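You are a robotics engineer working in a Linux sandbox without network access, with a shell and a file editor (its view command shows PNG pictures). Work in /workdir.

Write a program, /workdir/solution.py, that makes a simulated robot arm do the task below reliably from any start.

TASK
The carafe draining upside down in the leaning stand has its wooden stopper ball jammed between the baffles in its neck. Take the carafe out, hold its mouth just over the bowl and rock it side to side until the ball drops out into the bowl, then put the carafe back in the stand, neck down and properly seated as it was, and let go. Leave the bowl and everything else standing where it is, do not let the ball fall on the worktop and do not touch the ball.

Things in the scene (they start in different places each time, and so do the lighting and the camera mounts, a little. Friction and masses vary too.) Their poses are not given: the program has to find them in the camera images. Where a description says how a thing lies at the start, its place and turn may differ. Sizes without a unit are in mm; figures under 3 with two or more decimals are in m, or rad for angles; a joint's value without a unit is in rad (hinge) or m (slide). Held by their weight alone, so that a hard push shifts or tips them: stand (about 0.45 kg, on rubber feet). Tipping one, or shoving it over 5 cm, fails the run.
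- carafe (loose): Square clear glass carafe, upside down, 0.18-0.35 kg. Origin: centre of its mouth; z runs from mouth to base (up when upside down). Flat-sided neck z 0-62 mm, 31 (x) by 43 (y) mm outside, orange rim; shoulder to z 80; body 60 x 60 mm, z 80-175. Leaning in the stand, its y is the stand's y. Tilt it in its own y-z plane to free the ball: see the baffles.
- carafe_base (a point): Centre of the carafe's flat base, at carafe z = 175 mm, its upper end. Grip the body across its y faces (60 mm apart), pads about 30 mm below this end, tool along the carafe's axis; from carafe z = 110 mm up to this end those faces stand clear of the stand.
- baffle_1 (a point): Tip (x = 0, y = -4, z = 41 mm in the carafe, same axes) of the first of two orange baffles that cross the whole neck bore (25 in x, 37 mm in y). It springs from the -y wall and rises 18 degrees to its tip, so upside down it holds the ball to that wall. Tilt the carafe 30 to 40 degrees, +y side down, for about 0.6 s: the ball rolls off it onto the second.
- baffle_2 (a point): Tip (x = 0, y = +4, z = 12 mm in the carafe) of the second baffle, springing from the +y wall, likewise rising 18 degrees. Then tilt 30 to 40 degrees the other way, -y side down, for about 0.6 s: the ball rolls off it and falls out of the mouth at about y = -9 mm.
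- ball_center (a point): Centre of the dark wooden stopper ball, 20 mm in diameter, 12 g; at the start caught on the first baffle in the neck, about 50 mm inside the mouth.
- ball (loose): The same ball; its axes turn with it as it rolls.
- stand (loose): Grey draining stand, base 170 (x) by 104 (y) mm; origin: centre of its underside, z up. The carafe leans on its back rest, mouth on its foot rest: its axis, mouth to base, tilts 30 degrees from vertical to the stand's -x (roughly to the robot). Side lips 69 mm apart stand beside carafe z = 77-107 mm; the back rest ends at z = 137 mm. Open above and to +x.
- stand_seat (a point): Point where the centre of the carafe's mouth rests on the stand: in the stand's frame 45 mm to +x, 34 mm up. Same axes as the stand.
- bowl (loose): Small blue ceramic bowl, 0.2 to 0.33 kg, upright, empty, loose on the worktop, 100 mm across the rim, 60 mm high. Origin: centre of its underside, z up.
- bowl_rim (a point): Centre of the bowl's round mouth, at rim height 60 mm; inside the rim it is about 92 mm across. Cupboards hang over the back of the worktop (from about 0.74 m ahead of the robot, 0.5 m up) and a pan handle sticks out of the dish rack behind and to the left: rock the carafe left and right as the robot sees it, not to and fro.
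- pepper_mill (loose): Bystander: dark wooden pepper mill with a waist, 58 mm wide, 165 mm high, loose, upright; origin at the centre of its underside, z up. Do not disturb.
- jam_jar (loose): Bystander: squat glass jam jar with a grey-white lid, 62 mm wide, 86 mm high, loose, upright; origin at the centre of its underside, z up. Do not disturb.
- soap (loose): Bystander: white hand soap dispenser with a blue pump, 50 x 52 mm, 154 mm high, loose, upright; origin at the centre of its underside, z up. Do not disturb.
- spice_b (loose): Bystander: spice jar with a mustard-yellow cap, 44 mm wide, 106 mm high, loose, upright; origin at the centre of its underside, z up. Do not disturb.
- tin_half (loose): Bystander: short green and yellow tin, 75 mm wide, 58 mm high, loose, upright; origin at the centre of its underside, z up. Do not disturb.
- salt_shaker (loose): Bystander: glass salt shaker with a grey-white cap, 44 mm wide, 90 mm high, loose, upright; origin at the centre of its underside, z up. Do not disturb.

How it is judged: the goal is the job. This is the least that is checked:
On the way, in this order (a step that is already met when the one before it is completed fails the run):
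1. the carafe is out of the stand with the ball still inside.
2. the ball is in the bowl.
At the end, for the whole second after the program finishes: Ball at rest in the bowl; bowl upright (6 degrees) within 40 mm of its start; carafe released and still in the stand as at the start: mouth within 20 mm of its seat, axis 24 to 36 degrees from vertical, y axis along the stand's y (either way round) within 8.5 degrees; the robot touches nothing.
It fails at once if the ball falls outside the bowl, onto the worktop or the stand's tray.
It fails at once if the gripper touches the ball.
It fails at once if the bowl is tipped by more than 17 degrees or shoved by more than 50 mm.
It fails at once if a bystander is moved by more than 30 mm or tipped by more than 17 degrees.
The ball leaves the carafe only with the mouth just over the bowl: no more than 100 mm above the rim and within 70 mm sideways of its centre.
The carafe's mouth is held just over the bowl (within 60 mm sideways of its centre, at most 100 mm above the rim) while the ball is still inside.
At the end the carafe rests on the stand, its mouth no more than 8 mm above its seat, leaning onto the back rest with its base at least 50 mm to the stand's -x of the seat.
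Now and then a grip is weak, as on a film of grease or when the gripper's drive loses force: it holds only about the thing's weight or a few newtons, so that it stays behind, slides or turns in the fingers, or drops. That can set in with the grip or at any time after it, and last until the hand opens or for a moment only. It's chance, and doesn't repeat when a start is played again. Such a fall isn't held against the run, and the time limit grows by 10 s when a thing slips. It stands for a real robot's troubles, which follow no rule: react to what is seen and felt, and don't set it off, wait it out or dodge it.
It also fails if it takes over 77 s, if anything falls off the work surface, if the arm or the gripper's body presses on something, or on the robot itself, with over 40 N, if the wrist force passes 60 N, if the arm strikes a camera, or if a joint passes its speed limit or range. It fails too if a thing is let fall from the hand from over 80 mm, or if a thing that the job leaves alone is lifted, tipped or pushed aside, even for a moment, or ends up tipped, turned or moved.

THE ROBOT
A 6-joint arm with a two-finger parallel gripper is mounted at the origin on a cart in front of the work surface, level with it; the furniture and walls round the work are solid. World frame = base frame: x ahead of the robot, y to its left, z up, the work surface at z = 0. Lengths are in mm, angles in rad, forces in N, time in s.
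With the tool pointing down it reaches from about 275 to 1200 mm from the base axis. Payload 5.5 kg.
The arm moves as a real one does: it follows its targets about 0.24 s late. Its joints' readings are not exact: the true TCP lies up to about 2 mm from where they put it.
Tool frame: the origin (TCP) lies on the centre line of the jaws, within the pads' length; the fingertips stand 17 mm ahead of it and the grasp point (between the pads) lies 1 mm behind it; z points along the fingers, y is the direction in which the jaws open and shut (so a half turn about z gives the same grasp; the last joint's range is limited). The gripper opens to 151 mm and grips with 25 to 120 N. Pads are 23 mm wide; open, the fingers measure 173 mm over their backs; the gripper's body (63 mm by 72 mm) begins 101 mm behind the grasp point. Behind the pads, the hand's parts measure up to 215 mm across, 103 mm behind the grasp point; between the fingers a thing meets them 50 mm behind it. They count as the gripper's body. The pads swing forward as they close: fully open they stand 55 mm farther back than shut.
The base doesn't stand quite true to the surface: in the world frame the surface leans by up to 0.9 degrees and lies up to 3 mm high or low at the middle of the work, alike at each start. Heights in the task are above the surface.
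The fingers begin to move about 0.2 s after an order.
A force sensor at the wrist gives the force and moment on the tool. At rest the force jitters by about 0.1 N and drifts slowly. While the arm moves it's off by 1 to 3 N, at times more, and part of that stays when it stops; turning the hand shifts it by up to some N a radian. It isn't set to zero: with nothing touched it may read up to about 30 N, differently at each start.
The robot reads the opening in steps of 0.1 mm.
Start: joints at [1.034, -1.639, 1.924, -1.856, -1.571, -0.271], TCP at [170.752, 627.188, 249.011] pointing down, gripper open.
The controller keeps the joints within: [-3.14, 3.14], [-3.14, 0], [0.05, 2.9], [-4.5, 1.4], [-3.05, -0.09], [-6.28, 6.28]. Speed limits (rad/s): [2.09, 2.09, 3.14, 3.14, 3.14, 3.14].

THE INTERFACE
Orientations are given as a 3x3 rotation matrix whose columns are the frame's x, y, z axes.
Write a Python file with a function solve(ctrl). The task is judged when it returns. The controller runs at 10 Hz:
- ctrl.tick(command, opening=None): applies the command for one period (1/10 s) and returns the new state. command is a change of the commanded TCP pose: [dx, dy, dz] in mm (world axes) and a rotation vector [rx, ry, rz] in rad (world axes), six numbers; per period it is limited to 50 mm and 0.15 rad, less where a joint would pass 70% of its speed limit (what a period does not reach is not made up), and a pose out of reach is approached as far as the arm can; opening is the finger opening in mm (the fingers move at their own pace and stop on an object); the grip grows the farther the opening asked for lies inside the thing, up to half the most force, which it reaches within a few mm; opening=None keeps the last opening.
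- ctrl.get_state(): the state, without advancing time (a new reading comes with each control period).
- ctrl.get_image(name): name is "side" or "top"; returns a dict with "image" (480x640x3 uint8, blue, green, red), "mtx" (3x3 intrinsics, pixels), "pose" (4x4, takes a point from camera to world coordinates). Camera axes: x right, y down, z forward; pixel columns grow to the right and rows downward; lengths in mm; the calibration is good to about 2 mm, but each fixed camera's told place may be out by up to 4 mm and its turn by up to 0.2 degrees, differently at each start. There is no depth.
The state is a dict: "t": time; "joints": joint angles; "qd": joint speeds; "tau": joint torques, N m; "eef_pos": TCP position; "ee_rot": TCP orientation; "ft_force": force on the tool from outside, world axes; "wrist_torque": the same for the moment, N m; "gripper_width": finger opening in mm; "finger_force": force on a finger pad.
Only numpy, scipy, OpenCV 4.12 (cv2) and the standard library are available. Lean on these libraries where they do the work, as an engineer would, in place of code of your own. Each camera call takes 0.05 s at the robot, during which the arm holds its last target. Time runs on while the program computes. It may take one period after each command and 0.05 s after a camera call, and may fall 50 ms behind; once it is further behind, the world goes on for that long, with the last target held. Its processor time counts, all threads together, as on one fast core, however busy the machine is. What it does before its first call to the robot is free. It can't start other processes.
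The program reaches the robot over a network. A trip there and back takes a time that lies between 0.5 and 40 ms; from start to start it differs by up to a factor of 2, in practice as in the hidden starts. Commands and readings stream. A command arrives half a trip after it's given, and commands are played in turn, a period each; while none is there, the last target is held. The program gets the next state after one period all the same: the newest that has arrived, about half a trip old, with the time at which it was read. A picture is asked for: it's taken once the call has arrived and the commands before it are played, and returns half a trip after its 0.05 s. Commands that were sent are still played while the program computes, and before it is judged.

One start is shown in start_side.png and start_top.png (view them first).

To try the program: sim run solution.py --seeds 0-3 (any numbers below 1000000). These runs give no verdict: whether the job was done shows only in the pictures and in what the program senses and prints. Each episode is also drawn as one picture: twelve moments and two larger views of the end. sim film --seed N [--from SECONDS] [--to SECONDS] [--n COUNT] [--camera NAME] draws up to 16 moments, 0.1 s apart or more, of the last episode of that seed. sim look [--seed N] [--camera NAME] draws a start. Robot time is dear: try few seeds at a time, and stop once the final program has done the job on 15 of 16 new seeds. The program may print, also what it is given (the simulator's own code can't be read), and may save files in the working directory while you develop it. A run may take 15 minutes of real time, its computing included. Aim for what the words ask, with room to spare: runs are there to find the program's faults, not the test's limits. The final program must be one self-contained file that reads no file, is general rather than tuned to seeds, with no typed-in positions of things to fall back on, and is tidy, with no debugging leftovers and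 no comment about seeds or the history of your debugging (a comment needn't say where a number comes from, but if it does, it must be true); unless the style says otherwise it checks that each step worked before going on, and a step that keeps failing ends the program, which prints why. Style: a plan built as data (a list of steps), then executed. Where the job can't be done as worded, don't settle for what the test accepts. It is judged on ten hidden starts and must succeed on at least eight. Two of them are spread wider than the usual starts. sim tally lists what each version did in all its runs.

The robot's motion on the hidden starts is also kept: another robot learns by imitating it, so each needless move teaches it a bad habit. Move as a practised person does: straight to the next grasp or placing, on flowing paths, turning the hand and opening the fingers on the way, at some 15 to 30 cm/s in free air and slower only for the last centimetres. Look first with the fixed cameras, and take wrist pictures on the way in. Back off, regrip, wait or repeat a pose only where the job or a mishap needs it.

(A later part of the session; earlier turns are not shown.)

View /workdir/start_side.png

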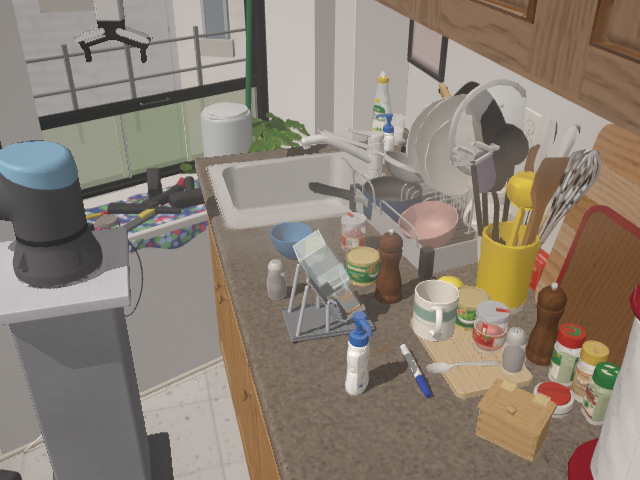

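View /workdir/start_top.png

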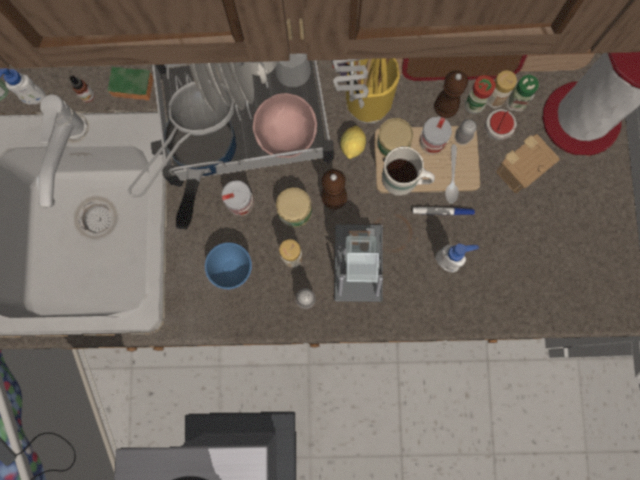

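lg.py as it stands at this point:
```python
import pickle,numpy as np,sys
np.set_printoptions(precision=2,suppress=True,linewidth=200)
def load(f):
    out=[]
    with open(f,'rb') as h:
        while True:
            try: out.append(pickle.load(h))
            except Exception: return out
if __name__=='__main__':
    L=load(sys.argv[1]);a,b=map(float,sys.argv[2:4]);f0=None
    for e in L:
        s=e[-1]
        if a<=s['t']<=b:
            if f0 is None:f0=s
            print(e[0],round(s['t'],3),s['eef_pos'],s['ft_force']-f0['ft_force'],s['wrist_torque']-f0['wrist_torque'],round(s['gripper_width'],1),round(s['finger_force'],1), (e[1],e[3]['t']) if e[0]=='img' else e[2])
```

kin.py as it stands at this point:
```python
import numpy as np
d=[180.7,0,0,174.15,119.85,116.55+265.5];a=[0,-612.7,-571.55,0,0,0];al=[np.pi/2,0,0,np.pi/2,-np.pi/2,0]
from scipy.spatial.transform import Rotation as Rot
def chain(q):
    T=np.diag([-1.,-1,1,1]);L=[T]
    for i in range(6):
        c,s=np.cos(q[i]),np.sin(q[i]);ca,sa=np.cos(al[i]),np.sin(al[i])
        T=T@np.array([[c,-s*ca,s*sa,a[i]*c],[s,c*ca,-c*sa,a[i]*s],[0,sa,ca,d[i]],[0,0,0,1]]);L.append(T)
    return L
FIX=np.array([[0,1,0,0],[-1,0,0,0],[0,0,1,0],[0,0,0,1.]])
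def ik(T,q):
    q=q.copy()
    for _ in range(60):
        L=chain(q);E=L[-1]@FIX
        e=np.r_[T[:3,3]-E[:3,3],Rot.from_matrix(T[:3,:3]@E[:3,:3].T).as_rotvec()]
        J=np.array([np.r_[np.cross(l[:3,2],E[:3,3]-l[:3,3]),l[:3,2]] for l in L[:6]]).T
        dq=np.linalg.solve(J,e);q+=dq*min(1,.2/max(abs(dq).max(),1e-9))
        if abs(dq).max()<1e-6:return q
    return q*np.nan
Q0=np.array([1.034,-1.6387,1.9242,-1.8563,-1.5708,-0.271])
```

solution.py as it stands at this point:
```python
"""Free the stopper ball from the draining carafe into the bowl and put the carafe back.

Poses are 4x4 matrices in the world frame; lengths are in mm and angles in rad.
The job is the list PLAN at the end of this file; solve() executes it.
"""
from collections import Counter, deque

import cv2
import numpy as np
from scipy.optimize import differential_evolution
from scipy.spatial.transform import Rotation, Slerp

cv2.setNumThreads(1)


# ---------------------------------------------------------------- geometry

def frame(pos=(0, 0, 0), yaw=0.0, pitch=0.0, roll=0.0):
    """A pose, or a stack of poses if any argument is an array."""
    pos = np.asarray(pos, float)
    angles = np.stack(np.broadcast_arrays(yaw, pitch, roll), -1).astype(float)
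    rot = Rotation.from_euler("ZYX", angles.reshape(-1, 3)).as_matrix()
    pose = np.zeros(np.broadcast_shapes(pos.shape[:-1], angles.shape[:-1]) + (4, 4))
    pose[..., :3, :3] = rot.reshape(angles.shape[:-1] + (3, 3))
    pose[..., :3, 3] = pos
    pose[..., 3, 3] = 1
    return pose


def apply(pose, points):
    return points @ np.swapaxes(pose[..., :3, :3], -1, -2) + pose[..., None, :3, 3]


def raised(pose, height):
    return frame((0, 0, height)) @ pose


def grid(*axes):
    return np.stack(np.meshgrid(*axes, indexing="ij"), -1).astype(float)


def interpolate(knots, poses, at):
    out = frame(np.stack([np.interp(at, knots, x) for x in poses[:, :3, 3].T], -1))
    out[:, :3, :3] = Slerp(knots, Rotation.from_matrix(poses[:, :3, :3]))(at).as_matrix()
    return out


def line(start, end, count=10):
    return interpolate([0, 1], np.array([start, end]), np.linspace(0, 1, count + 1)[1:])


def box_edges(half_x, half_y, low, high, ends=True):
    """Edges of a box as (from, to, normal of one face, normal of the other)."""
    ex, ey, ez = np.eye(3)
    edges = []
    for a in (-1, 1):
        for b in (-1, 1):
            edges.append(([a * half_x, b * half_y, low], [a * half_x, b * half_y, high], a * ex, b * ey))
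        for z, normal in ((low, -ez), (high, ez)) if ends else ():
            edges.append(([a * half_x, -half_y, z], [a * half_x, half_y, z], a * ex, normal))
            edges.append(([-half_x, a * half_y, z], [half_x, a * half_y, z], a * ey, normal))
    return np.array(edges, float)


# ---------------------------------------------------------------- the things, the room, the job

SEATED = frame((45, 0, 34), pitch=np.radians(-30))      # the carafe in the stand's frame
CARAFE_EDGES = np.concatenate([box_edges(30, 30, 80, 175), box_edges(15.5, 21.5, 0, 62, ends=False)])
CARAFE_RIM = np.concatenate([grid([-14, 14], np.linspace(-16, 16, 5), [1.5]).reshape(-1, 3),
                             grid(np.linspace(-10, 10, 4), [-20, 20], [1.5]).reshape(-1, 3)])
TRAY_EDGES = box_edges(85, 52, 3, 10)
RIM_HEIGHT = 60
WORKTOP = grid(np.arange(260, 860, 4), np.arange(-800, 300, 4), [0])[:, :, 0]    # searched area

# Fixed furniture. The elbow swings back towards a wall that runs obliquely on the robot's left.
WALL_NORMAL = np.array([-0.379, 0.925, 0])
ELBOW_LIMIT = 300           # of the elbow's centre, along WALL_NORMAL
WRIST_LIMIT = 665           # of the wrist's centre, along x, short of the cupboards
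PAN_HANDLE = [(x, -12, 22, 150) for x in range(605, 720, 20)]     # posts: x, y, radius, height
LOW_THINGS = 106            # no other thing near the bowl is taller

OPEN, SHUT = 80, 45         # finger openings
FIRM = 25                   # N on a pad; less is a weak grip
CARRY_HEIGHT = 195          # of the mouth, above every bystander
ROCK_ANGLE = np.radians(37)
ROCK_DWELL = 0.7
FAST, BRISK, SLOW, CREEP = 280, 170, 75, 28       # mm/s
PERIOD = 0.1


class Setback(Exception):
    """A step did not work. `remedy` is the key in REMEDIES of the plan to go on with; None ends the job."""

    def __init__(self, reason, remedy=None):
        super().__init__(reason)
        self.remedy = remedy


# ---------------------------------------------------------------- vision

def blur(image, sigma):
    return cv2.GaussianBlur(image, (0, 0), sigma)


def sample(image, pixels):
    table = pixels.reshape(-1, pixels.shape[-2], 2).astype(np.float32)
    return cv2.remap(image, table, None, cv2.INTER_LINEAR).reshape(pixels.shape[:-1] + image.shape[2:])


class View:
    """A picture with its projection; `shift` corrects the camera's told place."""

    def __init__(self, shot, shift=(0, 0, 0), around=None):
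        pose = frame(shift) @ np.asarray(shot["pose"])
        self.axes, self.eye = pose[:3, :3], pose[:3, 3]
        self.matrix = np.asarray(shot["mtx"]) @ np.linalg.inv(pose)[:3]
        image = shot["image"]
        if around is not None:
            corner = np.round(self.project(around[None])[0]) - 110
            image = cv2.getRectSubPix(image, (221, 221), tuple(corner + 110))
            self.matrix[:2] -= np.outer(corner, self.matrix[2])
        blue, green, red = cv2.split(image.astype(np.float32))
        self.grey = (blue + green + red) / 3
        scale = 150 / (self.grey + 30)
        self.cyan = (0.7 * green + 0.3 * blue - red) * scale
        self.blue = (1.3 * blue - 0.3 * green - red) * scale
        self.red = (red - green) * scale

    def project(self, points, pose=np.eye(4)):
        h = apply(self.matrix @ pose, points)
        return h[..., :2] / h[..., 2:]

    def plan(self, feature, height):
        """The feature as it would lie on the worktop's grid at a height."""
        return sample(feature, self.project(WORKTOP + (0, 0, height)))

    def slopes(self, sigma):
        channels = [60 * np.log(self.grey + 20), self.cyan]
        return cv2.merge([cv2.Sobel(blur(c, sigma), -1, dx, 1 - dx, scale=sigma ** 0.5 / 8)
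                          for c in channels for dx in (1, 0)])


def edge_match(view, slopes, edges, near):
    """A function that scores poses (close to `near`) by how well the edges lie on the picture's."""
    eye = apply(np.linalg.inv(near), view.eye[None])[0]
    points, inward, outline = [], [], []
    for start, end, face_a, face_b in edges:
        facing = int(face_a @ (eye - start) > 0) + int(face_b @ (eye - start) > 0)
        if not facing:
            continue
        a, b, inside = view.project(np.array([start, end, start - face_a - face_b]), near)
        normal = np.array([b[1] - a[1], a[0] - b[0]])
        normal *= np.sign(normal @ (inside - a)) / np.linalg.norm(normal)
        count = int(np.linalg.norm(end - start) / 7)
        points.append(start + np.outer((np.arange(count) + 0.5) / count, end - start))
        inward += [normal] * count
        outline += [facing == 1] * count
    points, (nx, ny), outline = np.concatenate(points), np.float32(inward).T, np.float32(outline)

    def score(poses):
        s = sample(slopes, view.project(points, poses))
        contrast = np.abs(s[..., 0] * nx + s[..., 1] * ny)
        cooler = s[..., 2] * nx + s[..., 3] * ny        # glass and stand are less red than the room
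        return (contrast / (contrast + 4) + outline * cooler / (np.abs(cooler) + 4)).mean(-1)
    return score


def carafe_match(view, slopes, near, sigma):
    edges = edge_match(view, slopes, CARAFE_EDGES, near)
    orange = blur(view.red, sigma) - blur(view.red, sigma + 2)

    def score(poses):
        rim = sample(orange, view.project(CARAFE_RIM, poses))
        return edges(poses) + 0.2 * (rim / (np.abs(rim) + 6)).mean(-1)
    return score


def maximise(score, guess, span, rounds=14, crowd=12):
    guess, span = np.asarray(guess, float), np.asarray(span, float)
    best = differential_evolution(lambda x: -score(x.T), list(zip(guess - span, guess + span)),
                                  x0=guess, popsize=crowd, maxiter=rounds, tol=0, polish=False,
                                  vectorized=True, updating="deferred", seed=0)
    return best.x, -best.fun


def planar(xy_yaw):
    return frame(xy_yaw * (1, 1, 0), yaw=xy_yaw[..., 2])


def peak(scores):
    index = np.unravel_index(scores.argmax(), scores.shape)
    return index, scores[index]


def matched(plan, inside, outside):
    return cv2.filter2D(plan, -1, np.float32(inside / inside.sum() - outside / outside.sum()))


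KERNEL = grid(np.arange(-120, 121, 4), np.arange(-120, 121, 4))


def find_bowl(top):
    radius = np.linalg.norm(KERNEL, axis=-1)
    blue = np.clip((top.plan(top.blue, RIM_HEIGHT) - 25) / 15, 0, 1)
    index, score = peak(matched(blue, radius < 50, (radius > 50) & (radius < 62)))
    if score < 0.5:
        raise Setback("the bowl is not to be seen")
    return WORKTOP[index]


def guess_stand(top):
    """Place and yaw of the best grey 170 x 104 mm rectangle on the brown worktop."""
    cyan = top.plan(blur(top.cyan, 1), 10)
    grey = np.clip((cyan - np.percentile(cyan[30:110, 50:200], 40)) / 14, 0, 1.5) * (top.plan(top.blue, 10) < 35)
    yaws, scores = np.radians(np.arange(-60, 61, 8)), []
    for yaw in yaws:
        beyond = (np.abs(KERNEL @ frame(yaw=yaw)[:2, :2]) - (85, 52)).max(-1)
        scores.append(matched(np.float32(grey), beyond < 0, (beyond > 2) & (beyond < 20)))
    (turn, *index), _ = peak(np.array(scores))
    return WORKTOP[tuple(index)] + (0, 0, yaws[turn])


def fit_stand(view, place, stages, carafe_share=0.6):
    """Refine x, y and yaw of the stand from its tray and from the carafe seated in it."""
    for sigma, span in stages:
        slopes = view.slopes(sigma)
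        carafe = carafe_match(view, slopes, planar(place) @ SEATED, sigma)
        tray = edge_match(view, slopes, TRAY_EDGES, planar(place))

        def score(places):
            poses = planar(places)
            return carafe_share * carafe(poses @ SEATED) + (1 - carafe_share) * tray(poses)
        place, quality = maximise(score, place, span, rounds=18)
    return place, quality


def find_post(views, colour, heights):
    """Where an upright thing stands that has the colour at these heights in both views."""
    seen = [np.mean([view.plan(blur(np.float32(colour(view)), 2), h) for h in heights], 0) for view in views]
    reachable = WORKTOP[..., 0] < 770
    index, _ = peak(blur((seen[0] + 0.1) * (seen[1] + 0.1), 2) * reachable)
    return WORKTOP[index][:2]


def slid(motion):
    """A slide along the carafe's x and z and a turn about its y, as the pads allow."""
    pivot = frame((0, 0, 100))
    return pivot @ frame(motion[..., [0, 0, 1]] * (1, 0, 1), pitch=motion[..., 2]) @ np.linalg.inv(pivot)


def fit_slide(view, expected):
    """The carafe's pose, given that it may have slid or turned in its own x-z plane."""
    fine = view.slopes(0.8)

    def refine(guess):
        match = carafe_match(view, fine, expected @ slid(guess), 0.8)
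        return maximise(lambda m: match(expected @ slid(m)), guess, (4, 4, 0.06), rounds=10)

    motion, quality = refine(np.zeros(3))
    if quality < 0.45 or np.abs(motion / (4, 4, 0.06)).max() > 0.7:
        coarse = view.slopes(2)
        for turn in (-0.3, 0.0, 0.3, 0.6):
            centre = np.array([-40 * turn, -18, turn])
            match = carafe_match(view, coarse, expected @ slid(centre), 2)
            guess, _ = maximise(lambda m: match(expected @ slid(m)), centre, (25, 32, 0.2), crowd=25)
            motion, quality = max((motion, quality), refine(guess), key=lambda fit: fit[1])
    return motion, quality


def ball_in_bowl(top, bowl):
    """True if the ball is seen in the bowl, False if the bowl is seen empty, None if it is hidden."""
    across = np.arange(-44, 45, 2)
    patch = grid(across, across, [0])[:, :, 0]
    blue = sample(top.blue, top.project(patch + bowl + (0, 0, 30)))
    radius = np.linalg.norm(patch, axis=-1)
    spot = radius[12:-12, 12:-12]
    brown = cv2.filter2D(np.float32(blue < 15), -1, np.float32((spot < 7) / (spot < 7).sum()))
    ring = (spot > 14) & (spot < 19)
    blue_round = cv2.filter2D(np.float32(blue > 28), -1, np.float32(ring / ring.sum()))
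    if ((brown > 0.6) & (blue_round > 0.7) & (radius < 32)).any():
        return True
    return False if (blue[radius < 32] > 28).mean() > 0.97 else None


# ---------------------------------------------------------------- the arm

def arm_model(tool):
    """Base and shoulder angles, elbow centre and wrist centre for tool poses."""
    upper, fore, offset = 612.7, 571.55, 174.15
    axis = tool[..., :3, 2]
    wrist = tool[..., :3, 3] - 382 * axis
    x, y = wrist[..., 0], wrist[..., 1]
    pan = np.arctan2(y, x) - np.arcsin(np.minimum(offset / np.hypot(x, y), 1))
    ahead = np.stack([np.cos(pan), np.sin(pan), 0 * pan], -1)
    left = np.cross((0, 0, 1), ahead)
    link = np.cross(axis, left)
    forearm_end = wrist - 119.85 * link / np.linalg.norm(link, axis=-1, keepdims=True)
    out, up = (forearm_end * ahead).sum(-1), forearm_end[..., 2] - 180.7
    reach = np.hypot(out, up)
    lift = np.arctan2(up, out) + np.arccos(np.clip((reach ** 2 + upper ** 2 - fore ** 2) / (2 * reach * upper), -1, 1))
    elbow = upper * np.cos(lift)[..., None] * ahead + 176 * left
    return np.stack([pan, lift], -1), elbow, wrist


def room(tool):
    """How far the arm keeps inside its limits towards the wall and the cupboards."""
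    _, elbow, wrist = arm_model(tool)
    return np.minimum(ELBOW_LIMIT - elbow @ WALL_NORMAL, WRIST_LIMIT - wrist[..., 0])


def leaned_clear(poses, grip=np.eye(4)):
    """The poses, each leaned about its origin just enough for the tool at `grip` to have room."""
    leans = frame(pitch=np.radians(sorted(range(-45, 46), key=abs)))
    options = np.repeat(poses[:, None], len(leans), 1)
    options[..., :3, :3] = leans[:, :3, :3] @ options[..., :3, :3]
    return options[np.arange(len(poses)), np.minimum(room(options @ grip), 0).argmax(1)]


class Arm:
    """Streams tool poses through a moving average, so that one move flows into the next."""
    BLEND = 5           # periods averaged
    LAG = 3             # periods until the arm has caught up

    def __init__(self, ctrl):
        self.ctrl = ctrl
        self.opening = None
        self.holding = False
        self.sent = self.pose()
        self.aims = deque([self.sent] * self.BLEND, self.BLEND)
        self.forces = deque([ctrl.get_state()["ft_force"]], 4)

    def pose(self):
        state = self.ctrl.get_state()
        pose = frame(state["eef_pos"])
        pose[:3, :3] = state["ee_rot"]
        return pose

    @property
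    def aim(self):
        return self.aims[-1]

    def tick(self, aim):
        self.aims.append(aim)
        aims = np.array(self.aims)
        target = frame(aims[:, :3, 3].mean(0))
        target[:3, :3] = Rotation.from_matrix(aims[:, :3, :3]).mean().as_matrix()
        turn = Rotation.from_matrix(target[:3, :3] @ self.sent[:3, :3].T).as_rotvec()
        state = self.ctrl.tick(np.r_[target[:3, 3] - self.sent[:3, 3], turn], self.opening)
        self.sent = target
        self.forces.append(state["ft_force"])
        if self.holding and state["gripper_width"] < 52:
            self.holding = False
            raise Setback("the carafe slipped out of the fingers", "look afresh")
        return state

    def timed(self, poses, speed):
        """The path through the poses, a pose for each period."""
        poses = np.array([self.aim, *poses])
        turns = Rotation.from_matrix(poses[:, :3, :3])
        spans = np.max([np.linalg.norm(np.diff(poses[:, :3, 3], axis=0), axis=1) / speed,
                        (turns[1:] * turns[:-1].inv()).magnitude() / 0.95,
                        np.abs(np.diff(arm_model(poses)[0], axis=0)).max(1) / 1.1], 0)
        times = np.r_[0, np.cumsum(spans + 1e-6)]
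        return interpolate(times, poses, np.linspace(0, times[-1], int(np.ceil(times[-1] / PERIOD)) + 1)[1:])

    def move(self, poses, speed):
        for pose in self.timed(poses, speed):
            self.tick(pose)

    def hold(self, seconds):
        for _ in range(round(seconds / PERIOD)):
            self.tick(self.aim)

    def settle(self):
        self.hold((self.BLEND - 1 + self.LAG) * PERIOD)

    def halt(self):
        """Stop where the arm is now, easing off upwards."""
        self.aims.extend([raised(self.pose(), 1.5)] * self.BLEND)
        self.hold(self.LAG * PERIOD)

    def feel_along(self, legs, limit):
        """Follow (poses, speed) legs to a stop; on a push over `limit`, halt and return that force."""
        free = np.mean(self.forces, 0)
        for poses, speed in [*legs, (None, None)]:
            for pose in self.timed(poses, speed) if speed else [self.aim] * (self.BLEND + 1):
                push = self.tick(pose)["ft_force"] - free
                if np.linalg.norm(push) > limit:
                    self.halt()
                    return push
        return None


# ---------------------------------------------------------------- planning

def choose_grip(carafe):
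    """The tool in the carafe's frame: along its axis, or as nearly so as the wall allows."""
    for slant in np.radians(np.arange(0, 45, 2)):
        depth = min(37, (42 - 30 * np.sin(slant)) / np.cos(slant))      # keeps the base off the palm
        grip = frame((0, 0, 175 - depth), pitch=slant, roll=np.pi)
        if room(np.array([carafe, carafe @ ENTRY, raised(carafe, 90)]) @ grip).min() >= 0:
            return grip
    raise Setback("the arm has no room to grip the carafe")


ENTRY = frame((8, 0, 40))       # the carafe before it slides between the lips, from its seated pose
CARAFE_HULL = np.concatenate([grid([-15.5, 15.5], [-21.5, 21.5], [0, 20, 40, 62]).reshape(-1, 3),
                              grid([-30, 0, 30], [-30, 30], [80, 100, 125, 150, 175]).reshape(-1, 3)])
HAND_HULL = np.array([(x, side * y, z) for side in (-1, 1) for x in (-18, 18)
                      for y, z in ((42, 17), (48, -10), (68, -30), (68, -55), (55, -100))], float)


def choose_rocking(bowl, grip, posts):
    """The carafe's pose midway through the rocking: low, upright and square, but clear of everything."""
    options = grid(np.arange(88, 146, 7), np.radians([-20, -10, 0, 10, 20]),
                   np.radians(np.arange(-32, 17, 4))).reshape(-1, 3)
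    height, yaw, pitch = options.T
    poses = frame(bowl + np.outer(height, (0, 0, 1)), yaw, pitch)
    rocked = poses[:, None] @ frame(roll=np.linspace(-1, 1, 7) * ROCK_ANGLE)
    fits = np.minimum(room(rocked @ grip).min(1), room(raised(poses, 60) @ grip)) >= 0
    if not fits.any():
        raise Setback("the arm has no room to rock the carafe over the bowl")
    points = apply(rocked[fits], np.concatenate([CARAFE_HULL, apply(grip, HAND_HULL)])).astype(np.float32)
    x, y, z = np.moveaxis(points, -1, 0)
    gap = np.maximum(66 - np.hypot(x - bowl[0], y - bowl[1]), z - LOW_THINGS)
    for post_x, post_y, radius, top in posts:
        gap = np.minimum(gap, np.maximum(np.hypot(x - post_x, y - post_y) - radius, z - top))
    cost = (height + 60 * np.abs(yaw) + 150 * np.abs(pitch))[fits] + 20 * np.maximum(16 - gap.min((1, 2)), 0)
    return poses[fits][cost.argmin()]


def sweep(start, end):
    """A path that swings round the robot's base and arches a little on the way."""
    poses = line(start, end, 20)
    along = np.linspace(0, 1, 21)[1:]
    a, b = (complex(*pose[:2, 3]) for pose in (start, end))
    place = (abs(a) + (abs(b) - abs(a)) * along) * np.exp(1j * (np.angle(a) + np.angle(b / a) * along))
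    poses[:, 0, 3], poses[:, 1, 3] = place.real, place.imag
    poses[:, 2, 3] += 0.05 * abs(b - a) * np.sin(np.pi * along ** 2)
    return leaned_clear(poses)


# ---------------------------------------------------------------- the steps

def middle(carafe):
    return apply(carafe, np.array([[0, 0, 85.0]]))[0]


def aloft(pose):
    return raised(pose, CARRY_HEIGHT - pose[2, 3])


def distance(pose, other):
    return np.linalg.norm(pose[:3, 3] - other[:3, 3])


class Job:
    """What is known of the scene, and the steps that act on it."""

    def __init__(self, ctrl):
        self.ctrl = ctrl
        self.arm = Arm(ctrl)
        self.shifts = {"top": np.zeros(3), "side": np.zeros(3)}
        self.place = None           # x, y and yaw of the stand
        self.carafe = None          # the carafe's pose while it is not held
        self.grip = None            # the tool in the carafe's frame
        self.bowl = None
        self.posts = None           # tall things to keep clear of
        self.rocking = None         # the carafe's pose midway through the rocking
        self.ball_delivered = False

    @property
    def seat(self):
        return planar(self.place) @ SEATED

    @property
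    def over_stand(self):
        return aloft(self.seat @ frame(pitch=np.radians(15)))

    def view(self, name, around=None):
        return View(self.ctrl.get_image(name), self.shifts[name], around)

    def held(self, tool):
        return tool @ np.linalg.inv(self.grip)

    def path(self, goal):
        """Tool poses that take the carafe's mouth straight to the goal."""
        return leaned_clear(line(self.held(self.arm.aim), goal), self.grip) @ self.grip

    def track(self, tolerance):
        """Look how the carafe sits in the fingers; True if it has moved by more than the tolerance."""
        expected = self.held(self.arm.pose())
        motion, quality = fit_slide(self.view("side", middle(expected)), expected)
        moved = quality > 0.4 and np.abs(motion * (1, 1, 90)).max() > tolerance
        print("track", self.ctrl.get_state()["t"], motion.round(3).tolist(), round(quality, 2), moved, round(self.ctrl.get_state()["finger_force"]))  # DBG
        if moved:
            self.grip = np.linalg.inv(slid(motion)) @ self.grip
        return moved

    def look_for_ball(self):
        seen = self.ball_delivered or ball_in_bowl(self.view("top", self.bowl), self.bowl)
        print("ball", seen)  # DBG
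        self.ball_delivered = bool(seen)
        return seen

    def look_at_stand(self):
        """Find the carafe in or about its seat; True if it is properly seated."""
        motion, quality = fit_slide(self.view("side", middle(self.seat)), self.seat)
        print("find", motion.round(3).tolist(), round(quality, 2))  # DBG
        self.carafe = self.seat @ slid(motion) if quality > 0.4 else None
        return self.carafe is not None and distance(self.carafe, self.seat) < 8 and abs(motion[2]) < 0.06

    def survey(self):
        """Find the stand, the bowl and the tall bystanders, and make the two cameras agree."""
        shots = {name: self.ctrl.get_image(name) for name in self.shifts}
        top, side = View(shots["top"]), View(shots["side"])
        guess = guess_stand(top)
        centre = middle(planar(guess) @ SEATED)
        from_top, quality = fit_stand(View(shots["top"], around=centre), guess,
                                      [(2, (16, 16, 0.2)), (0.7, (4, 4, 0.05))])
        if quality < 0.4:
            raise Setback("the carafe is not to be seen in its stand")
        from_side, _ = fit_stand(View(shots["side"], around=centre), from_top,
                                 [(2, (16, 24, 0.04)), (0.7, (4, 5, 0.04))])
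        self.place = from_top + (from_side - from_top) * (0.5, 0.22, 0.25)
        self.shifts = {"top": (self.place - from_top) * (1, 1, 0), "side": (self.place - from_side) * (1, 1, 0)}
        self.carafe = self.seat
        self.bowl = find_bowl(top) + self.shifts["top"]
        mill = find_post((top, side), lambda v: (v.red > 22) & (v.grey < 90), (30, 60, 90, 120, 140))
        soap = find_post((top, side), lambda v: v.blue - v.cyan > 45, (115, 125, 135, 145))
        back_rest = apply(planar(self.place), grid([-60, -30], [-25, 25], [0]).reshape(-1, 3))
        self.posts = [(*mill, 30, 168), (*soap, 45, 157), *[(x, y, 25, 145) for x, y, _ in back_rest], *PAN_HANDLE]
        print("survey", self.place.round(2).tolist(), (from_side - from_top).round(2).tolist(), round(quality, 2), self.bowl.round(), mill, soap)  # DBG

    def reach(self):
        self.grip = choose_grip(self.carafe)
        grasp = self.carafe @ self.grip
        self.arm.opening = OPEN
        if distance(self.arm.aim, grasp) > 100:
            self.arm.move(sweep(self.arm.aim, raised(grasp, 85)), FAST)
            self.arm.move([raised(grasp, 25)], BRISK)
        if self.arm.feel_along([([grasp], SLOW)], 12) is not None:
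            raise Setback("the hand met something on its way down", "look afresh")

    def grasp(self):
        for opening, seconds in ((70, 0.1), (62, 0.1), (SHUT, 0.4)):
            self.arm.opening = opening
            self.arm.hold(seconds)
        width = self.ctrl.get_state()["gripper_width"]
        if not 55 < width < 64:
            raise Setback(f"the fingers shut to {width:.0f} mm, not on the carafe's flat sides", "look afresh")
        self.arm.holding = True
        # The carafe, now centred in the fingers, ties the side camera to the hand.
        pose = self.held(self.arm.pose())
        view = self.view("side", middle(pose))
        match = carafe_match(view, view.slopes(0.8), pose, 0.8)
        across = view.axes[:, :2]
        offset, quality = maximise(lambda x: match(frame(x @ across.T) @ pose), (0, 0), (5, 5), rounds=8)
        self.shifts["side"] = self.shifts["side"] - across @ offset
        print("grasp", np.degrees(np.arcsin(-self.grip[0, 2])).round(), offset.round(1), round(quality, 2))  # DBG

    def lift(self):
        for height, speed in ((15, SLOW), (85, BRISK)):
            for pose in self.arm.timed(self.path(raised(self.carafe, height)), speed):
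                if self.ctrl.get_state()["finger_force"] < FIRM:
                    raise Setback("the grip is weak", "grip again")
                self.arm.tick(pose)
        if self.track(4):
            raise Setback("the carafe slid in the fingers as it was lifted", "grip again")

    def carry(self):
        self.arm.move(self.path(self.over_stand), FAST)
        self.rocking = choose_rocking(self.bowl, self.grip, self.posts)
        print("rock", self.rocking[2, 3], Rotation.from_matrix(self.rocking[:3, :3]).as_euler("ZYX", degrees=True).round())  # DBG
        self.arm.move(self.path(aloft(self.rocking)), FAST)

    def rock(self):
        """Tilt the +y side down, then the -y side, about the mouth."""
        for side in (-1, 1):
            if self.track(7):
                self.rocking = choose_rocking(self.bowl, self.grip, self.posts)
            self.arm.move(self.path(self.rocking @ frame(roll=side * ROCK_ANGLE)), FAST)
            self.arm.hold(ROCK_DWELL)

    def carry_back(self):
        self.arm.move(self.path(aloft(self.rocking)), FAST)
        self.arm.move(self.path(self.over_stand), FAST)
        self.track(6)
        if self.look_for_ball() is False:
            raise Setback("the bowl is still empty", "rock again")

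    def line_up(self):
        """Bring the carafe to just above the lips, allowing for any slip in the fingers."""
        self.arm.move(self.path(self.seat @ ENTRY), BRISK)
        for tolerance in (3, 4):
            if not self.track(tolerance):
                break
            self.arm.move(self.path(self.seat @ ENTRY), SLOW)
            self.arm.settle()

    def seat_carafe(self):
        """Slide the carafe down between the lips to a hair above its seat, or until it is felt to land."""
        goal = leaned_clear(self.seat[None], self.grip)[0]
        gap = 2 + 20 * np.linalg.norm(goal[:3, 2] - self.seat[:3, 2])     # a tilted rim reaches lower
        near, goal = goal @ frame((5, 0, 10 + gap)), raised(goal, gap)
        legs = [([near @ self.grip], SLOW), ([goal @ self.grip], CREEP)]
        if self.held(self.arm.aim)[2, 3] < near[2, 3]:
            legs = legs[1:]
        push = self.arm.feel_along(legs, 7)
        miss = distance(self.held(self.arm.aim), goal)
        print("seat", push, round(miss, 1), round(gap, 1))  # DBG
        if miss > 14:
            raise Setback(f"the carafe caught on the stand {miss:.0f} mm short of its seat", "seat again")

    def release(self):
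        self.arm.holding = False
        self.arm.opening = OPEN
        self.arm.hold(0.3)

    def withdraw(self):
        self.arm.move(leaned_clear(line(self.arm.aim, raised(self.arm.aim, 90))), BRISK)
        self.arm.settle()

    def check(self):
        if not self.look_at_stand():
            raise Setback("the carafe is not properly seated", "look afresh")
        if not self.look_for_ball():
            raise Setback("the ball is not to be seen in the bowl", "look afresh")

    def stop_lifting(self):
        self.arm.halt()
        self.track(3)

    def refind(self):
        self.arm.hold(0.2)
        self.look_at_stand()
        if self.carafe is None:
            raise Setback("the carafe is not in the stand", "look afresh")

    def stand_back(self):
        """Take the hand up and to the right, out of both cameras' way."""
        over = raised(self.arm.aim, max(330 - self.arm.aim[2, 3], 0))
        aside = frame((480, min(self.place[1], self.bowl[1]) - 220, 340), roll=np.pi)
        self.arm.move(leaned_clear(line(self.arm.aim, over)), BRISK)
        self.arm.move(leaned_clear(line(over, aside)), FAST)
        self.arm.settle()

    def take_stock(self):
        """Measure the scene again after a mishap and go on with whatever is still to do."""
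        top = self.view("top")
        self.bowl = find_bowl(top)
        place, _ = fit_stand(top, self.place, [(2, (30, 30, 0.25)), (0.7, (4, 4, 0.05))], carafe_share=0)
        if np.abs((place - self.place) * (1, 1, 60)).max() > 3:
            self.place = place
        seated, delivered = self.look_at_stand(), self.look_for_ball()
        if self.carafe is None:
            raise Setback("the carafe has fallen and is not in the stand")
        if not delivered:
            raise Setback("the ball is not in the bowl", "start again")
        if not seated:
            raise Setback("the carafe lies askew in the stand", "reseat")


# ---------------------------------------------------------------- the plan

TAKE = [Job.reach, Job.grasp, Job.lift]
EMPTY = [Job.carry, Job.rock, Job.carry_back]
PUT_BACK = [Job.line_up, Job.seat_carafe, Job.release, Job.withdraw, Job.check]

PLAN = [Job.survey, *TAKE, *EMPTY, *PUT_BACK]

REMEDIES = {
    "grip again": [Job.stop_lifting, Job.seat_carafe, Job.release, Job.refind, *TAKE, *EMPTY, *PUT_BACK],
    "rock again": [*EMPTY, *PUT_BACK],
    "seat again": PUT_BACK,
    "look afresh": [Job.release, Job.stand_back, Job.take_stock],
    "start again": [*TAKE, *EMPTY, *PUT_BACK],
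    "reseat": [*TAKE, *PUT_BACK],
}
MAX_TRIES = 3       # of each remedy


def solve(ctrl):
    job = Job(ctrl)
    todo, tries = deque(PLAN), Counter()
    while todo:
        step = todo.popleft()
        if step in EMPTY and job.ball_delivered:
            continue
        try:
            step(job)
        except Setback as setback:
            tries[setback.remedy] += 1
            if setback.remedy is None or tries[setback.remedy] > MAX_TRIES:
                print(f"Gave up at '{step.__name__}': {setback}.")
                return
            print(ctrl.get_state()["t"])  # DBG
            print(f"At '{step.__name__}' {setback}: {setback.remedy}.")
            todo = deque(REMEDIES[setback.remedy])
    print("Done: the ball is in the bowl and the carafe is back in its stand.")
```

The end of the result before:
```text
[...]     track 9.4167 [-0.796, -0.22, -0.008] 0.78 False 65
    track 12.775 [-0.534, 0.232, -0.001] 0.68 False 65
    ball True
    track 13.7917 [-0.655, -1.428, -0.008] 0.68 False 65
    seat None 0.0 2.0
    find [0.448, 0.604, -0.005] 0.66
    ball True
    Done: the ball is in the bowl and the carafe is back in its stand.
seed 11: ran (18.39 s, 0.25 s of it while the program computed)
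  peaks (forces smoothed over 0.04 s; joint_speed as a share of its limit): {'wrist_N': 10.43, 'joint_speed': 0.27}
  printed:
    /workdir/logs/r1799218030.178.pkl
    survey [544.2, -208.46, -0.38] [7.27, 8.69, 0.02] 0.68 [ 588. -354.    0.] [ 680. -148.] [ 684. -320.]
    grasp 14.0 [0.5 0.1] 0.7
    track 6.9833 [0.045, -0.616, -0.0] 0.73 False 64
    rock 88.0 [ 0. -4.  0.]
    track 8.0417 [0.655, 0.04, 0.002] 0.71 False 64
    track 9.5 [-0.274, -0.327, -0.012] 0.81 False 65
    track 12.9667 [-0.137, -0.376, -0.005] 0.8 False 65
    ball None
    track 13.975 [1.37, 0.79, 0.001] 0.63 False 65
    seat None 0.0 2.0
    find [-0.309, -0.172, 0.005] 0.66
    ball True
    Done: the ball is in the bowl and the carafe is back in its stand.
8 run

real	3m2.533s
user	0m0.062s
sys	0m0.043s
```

```bash
cd /workdir; sim film --seed 6 --from 8.6 --to 12.6 --n 9 --camera side; ls pics | grep film; python3 - <<'E'
from lg import *
from kin import *
L=load('logs/r1799217938.429.pkl')
S=[e[-1] for e in L];t=np.array([s['t'] for s in S]);P=np.array([s['eef_pos'] for s in S])
v=np.linalg.norm(np.diff(P,axis=0),axis=1)/np.diff(t)
print(' '.join(f'{a:.1f}:{b:.0f}' for a,b in zip(t[1:],v)))
import glob
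for f in sorted(glob.glob('logs/r*')):
    S=[e[-1] for e in load(f)];C=[chain(s['joints']) for s in S]
    print(f,round(max(np.array([-.379,.925,0])@(c[2][:3,3]+176*c[2][:3,2]) for c in C)),round(max(c[5][0,3] for c in C)),round(max(s['joints'][2] for s in S),2))
E
```

View /workdir/pics/part_3_6.png

```text
picture: /workdir/pics/part_3_6.png
film_26_0.png
film_26_1.png
film_27_1.png
film_29_0.png
film_29_1.png
film_33_0.png
film_33_1.png
film_33_2.png
film_33_3.png
film_41_10.png
film_41_11.png
film_41_4.png
film_41_5.png
film_41_6.png
film_41_7.png
film_41_8.png
film_41_9.png
0.2:1 0.7:0 0.8:15 0.9:50 1.0:96 1.1:147 1.2:199 1.3:238 1.4:257 1.5:266 1.6:270 1.7:272 1.8:272 1.9:273 2.0:273 2.1:273 2.2:273 2.3:273 2.4:273 2.5:273 2.6:273 2.7:273 2.8:273 2.9:273 3.0:273 3.1:273 3.2:273 3.3:273 3.4:273 3.5:273 3.6:273 3.7:273 3.8:273 3.9:273 4.0:273 4.1:273 4.2:272 4.3:272 4.4:273 4.5:272 4.6:272 4.7:273 4.8:272 4.9:259 5.0:232 5.1:198 5.2:168 5.3:143 5.4:129 5.5:116 5.6:101 5.7:82 5.8:62 5.9:45 6.0:31 6.1:17 6.2:9 6.3:4 6.4:1 6.5:0 6.6:4 6.7:0 6.7:1 6.8:3 6.9:2 7.0:5 7.1:4 7.2:2 7.3:1 7.4:1 7.5:1 7.6:1 7.7:1 7.8:1 7.9:0 8.0:0 8.1:0 8.2:1 8.3:0 8.4:0 8.5:0 8.6:0 8.7:1 8.8:3 8.9:4 9.0:5 9.1:5 9.2:4 9.3:2 9.4:1 9.5:0 9.6:0 9.7:4 9.8:0 9.8:0 9.9:0 10.0:2 10.1:6 10.2:16 10.3:32 10.4:52 10.5:75 10.6:95 10.7:111 10.8:107 10.9:100 11.0:130 11.1:161 11.2:186 11.3:197 11.4:189 11.5:178 11.6:184 11.7:212 11.8:243 11.9:261 12.0:268 12.0:271 12.1:241 12.2:203 12.3:211 12.4:211 12.5:205 12.6:203 12.7:208 12.8:215 12.9:208 13.0:182 13.1:147 13.2:105 13.3:61 13.4:29 13.5:14 13.7:5 13.8:6 13.9:22 14.0:44 14.1:68 14.2:92 14.3:109 14.4:118 14.5:121 14.6:122 14.7:122 14.8:122 14.9:123 15.0:123 15.1:123 15.2:118 15.3:103 15.4:82 15.5:59 15.6:35 15.7:16 15.8:7 15.9:11 16.0:42 16.1:80 16.2:122 16.3:163 16.4:193 16.5:204 16.6:188 16.7:148 16.8:111 16.9:119 17.0:171 17.1:223 17.2:252 17.3:265 17.4:270 17.5:213 17.6:98 17.7:104 17.8:144 17.9:151 18.0:140 18.1:135 18.2:143 18.3:152 18.4:156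 18.5:158 18.6:140 18.7:110 18.8:116 18.9:113 19.0:101 19.1:83 19.2:69 19.3:58 19.4:48 19.5:38 19.6:28 19.7:20 19.8:13 19.9:8 20.0:4 20.1:2 20.2:3 20.3:1 20.4:8 20.5:27 20.6:52 20.7:80 20.8:109 20.9:130 21.0:134 21.1:120 21.2:96 21.3:70 21.4:41 21.5:19 21.6:10 21.6:6
logs/r1799217631.732.pkl 299 556 2.21
logs/r1799217631.738.pkl 294 639 2.31
logs/r1799217631.743.pkl 269 558 2.35
logs/r1799217631.747.pkl 295 651 2.31
logs/r1799217938.415.pkl 300 662 2.39
logs/r1799217938.416.pkl 295 644 2.33
logs/r1799217938.424.pkl 303 539 2.44
logs/r1799217938.429.pkl 300 591 2.47
logs/r1799218013.287.pkl 300 538 2.39
logs/r1799218015.600.pkl 275 640 2.37
logs/r1799218015.749.pkl 299 554 2.44
logs/r1799218030.178.pkl 297 653 2.4
```

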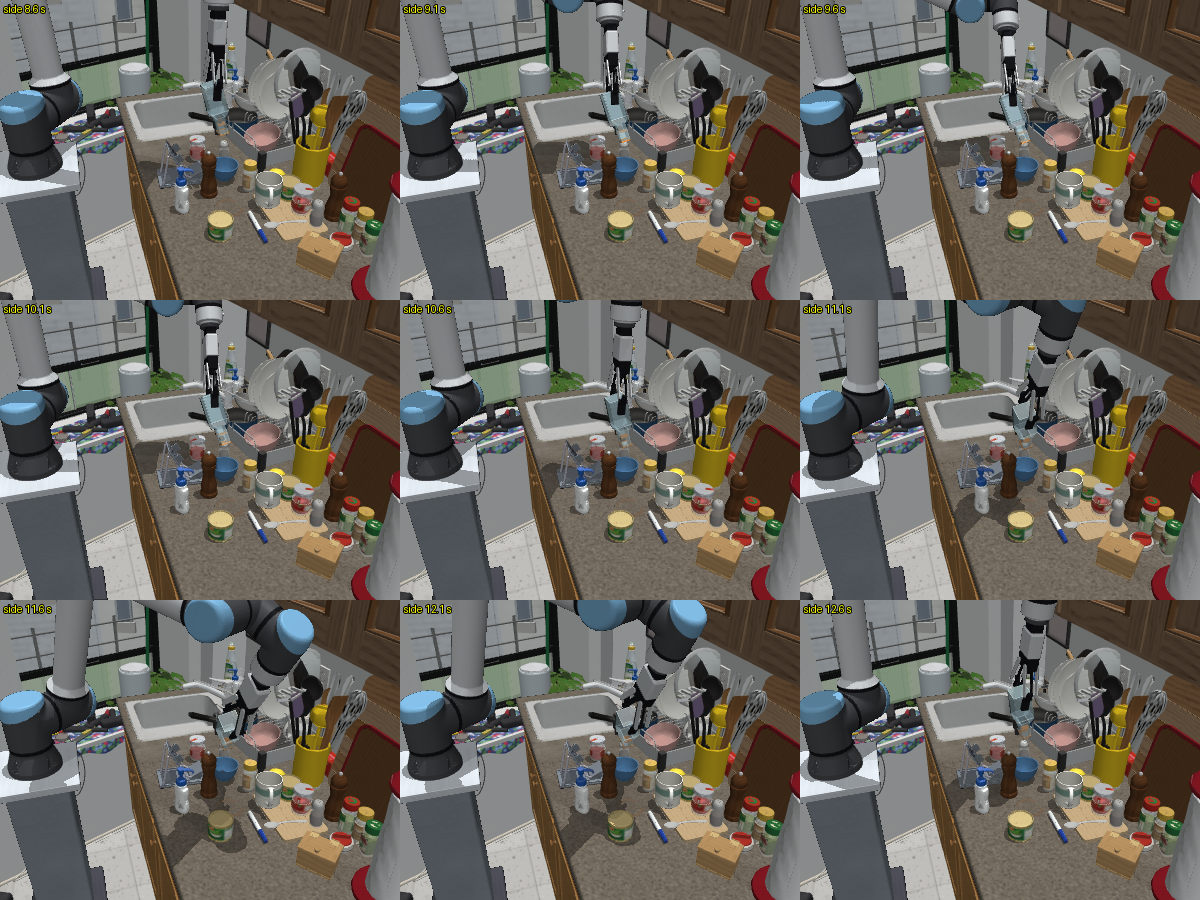

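```bash
cd /workdir; cat > t9.py <<'E'
from solution import *
import solution,glob,time,io,contextlib
from lg import load
rng=np.random.default_rng(0)
class C:
    def __init__(s,L):s.L=L
    def get_state(s):return s.L[0][-1]
    def get_image(s,n):return [e[2] for e in s.L if e[0]=='img' and e[1]==n][0]
def P(s):
    T=frame(s['eef_pos']);T[:3,:3]=s['ee_rot'];return T
bad=0;n=0;ts=[];emp=[];qs=[]
for f in sorted(glob.glob('logs/r*'))[4:12]:
    L=load(f);j=Job(C(L))
    with contextlib.redirect_stdout(io.StringIO()):j.survey()
    G=choose_grip(j.seat);gi=np.linalg.inv(G)
    for e in L[2:]:
        if e[0]=='img' and e[1]=='side' and e[3]['finger_force']>40:
            T=P(e[3])@gi
            for k in range(3):
                a=rng.uniform(-.2,.6);m=np.array([-38*a+rng.uniform(-15,15),rng.uniform(-40,0),a])
                ex=T@np.linalg.inv(slid(m));t=time.process_time()
                r,q=fit_slide(View(e[2],j.shifts['side'],middle(ex)),ex);ts.append(time.process_time()-t);n+=1;qs.append(q)
                if np.abs((r-m)*(1,1,90)).max()>6:bad+=1;print('bad',f,e[3]['t'],m.round(2),r.round(2),round(q,2))
            if np.linalg.norm(T[:2,3]-j.seat[:2,3])>100: emp.append(fit_slide(View(e[2],j.shifts['side'],middle(j.seat)),j.seat)[1])
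    gaps=[]
    for e in L:
        T=P(e[-1]);pts=apply(T,HAND_HULL)
        if e[-1]['finger_force']>40:pts=np.r_[pts,apply(T@gi,CARAFE_HULL)]
        gaps.append([np.maximum(np.hypot(*(pts[:,:2]-(x,y)).T)-r,pts[:,2]-h).min() for x,y,r,h in j.posts[:2]+PAN_HANDLE[:1]])
    print(f,np.min(gaps,0).round())
print(bad,n,np.mean(ts),np.percentile(qs,[0,5,50]),np.round(sorted(emp),2))
E
OMP_NUM_THREADS=1 python3 t9.py
```

```text
bad logs/r1799217938.415.pkl 13.7667 [15.03 -8.52 -0.13] [ 16.78 -33.49  -0.12] 0.68
logs/r1799217938.415.pkl [14. 64. 88.]
bad logs/r1799217938.416.pkl 12.9 [-4.22 -1.71  0.49] [-14.95 -24.36   0.46] 0.61
bad logs/r1799217938.416.pkl 12.9 [17.26 -4.4  -0.08] [ 20.48 -29.3   -0.11] 0.61
logs/r1799217938.416.pkl [ 61.  31. 101.]
bad logs/r1799217938.424.pkl 6.725 [ 13.33 -15.43  -0.17] [16.86 14.08 -0.47] 0.59
bad logs/r1799217938.424.pkl 6.725 [ 13.31 -39.36  -0.18] [14.97  2.69 -0.45] 0.58
bad logs/r1799217938.424.pkl 7.5917 [ 15.83 -37.33  -0.15] [ 16.27 -37.58  -0.43] 0.55
bad logs/r1799217938.424.pkl 14.7083 [  7.54 -38.28   0.13] [ 11.75 -46.55   0.44] 0.51
bad logs/r1799217938.424.pkl 14.7083 [  3.25 -36.85  -0.19] [  9.99 -43.71   0.12] 0.51
bad logs/r1799217938.424.pkl 15.7333 [-19.02 -11.89   0.32] [ -7.98 -15.1    0.08] 0.56
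bad logs/r1799217938.424.pkl 15.7333 [-32.29  -5.41   0.56] [-22.16 -10.65   0.32] 0.56
bad logs/r1799217938.424.pkl 15.7333 [  2.22 -22.81  -0.15] [ 13.42 -20.36  -0.39] 0.56
logs/r1799217938.424.pkl [ 57. 129.  86.]
logs/r1799217938.429.pkl [ 34. 150.  12.]
logs/r1799218013.287.pkl [53. 23. 86.]
logs/r1799218015.600.pkl [57.  3.  7.]
bad logs/r1799218015.749.pkl 7.8917 [-24.54 -30.44   0.52] [-32.76 -47.15   0.52] 0.64
logs/r1799218015.749.pkl [60. 19. 82.]
logs/r1799218030.178.pkl [50. 27. 84.]
12 147 0.23365010179591825 [0.51 0.59 0.71] [0.28 0.33 0.34 0.34 0.35 0.36 0.41 0.44 0.44 0.45 0.46 0.46 0.47 0.59 0.6  0.62]
```

```bash
cd /workdir; python3 - <<'E'
s=open('solution.py').read()
a=s.index("def fit_slide");b=s.index("def ball_in_bowl")
s=s[:a]+'''def fit_slide(view, expected):
    """How the carafe has slid and turned from the expected pose, and the quality of that fit."""
    coarse, fine = view.slopes(1.6), view.slopes(0.8)
    found = []
    for centre in (-0.1, 0.2, 0.5):
        motions = grid(np.arange(-24, 17, 4), np.arange(-48, 9, 4),
                       centre + np.arange(-0.125, 0.13, 0.05)).reshape(-1, 3)
        motions[:, 0] -= 40 * np.sin(motions[:, 2])         # it turns about the pads
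        match = carafe_match(view, coarse, expected @ slid(motions.mean(0)), 1.6, spacing=14)
        found.append(np.c_[motions, match(expected @ slid(motions))])
    found = np.concatenate(found)

    def refine(guess):
        match = carafe_match(view, fine, expected @ slid(guess), 0.8)
        return maximise(lambda m: match(expected @ slid(m)), guess, (4, 5, 0.06), rounds=9)

    fits = [refine(np.zeros(3))]
    tried = [np.zeros(3)]
    for guess in found[np.argsort(-found[:, 3])[:40], :3]:
        if (np.abs((guess - tried) * (1, 1, 90)).max(1) > 5).all():
            fits.append(refine(guess))
            tried.append(guess)
        if len(fits) in (1, 6):         # the best guess is the expected pose, or enough were tried
            break
    return max(fits, key=lambda fit: fit[1])


'''+s[b:]
s=s.replace("def edge_match(view, slopes, edges, near):","def edge_match(view, slopes, edges, near, spacing=7):").replace("np.linalg.norm(end - start) / 7)","np.linalg.norm(end - start) / spacing)")
s=s.replace("def carafe_match(view, slopes, near, sigma):\n    edges = edge_match(view, slopes, CARAFE_EDGES, near)","def carafe_match(view, slopes, near, sigma, spacing=7):\n    edges = edge_match(view, slopes, CARAFE_EDGES, near, spacing)")
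s=s.replace("edges(poses) + 0.2 *","edges(poses) + 0.3 *")
open('solution.py','w').write(s)
t=open('t9.py').read()
t=t.replace("for k in range(3):","for k in range(5):").replace("                ex=T@","                if k==3:m=np.array([0,rng.uniform(-40,-5),0])\n                if k==4:m=np.zeros(3)\n                ex=T@").replace("np.mean(ts)","np.mean(ts),np.percentile(ts[4::5],[50,90])").replace("    print(f,np.min","    0 and print(f,np.min")
t=t.replace("emp.append(fit_slide(View(e[2],j.shifts['side'],middle(j.seat)),j.seat)[1])","emp.append((r:=fit_slide(View(e[2],j.shifts['side'],middle(j.seat)),j.seat))[1]);r[1]>.5 and print('emp',f,e[3]['t'],r,T[:3,3]-j.seat[:3,3])")
open('t9.py','w').write(t)
E
OMP_NUM_THREADS=1 python3 t9.py
```

```text
bad logs/r1799217938.424.pkl 15.7333 [-11.93 -23.04   0.59] [ -0.46 -27.66   0.35] 0.6
emp logs/r1799217938.429.pkl 11.9833 (array([-29.65,   9.69,   0.47]), np.float64(0.5865775942802429)) [ -6.53 132.72 159.84]
emp logs/r1799217938.429.pkl 13.4417 (array([-29.96,   8.96,   0.47]), np.float64(0.6189870238304138)) [-15.44 254.16  61.63]
emp logs/r1799217938.429.pkl 17.3167 (array([-29.83,  10.05,   0.47]), np.float64(0.5935853123664856)) [ -6.08 124.53 160.04]
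1 245 0.10828449052653068 [0.05 0.1 ] [0.6  0.66 0.76] [0.3  0.31 0.31 0.33 0.33 0.35 0.42 0.43 0.45 0.45 0.45 0.46 0.47 0.59 0.59 0.62]
```

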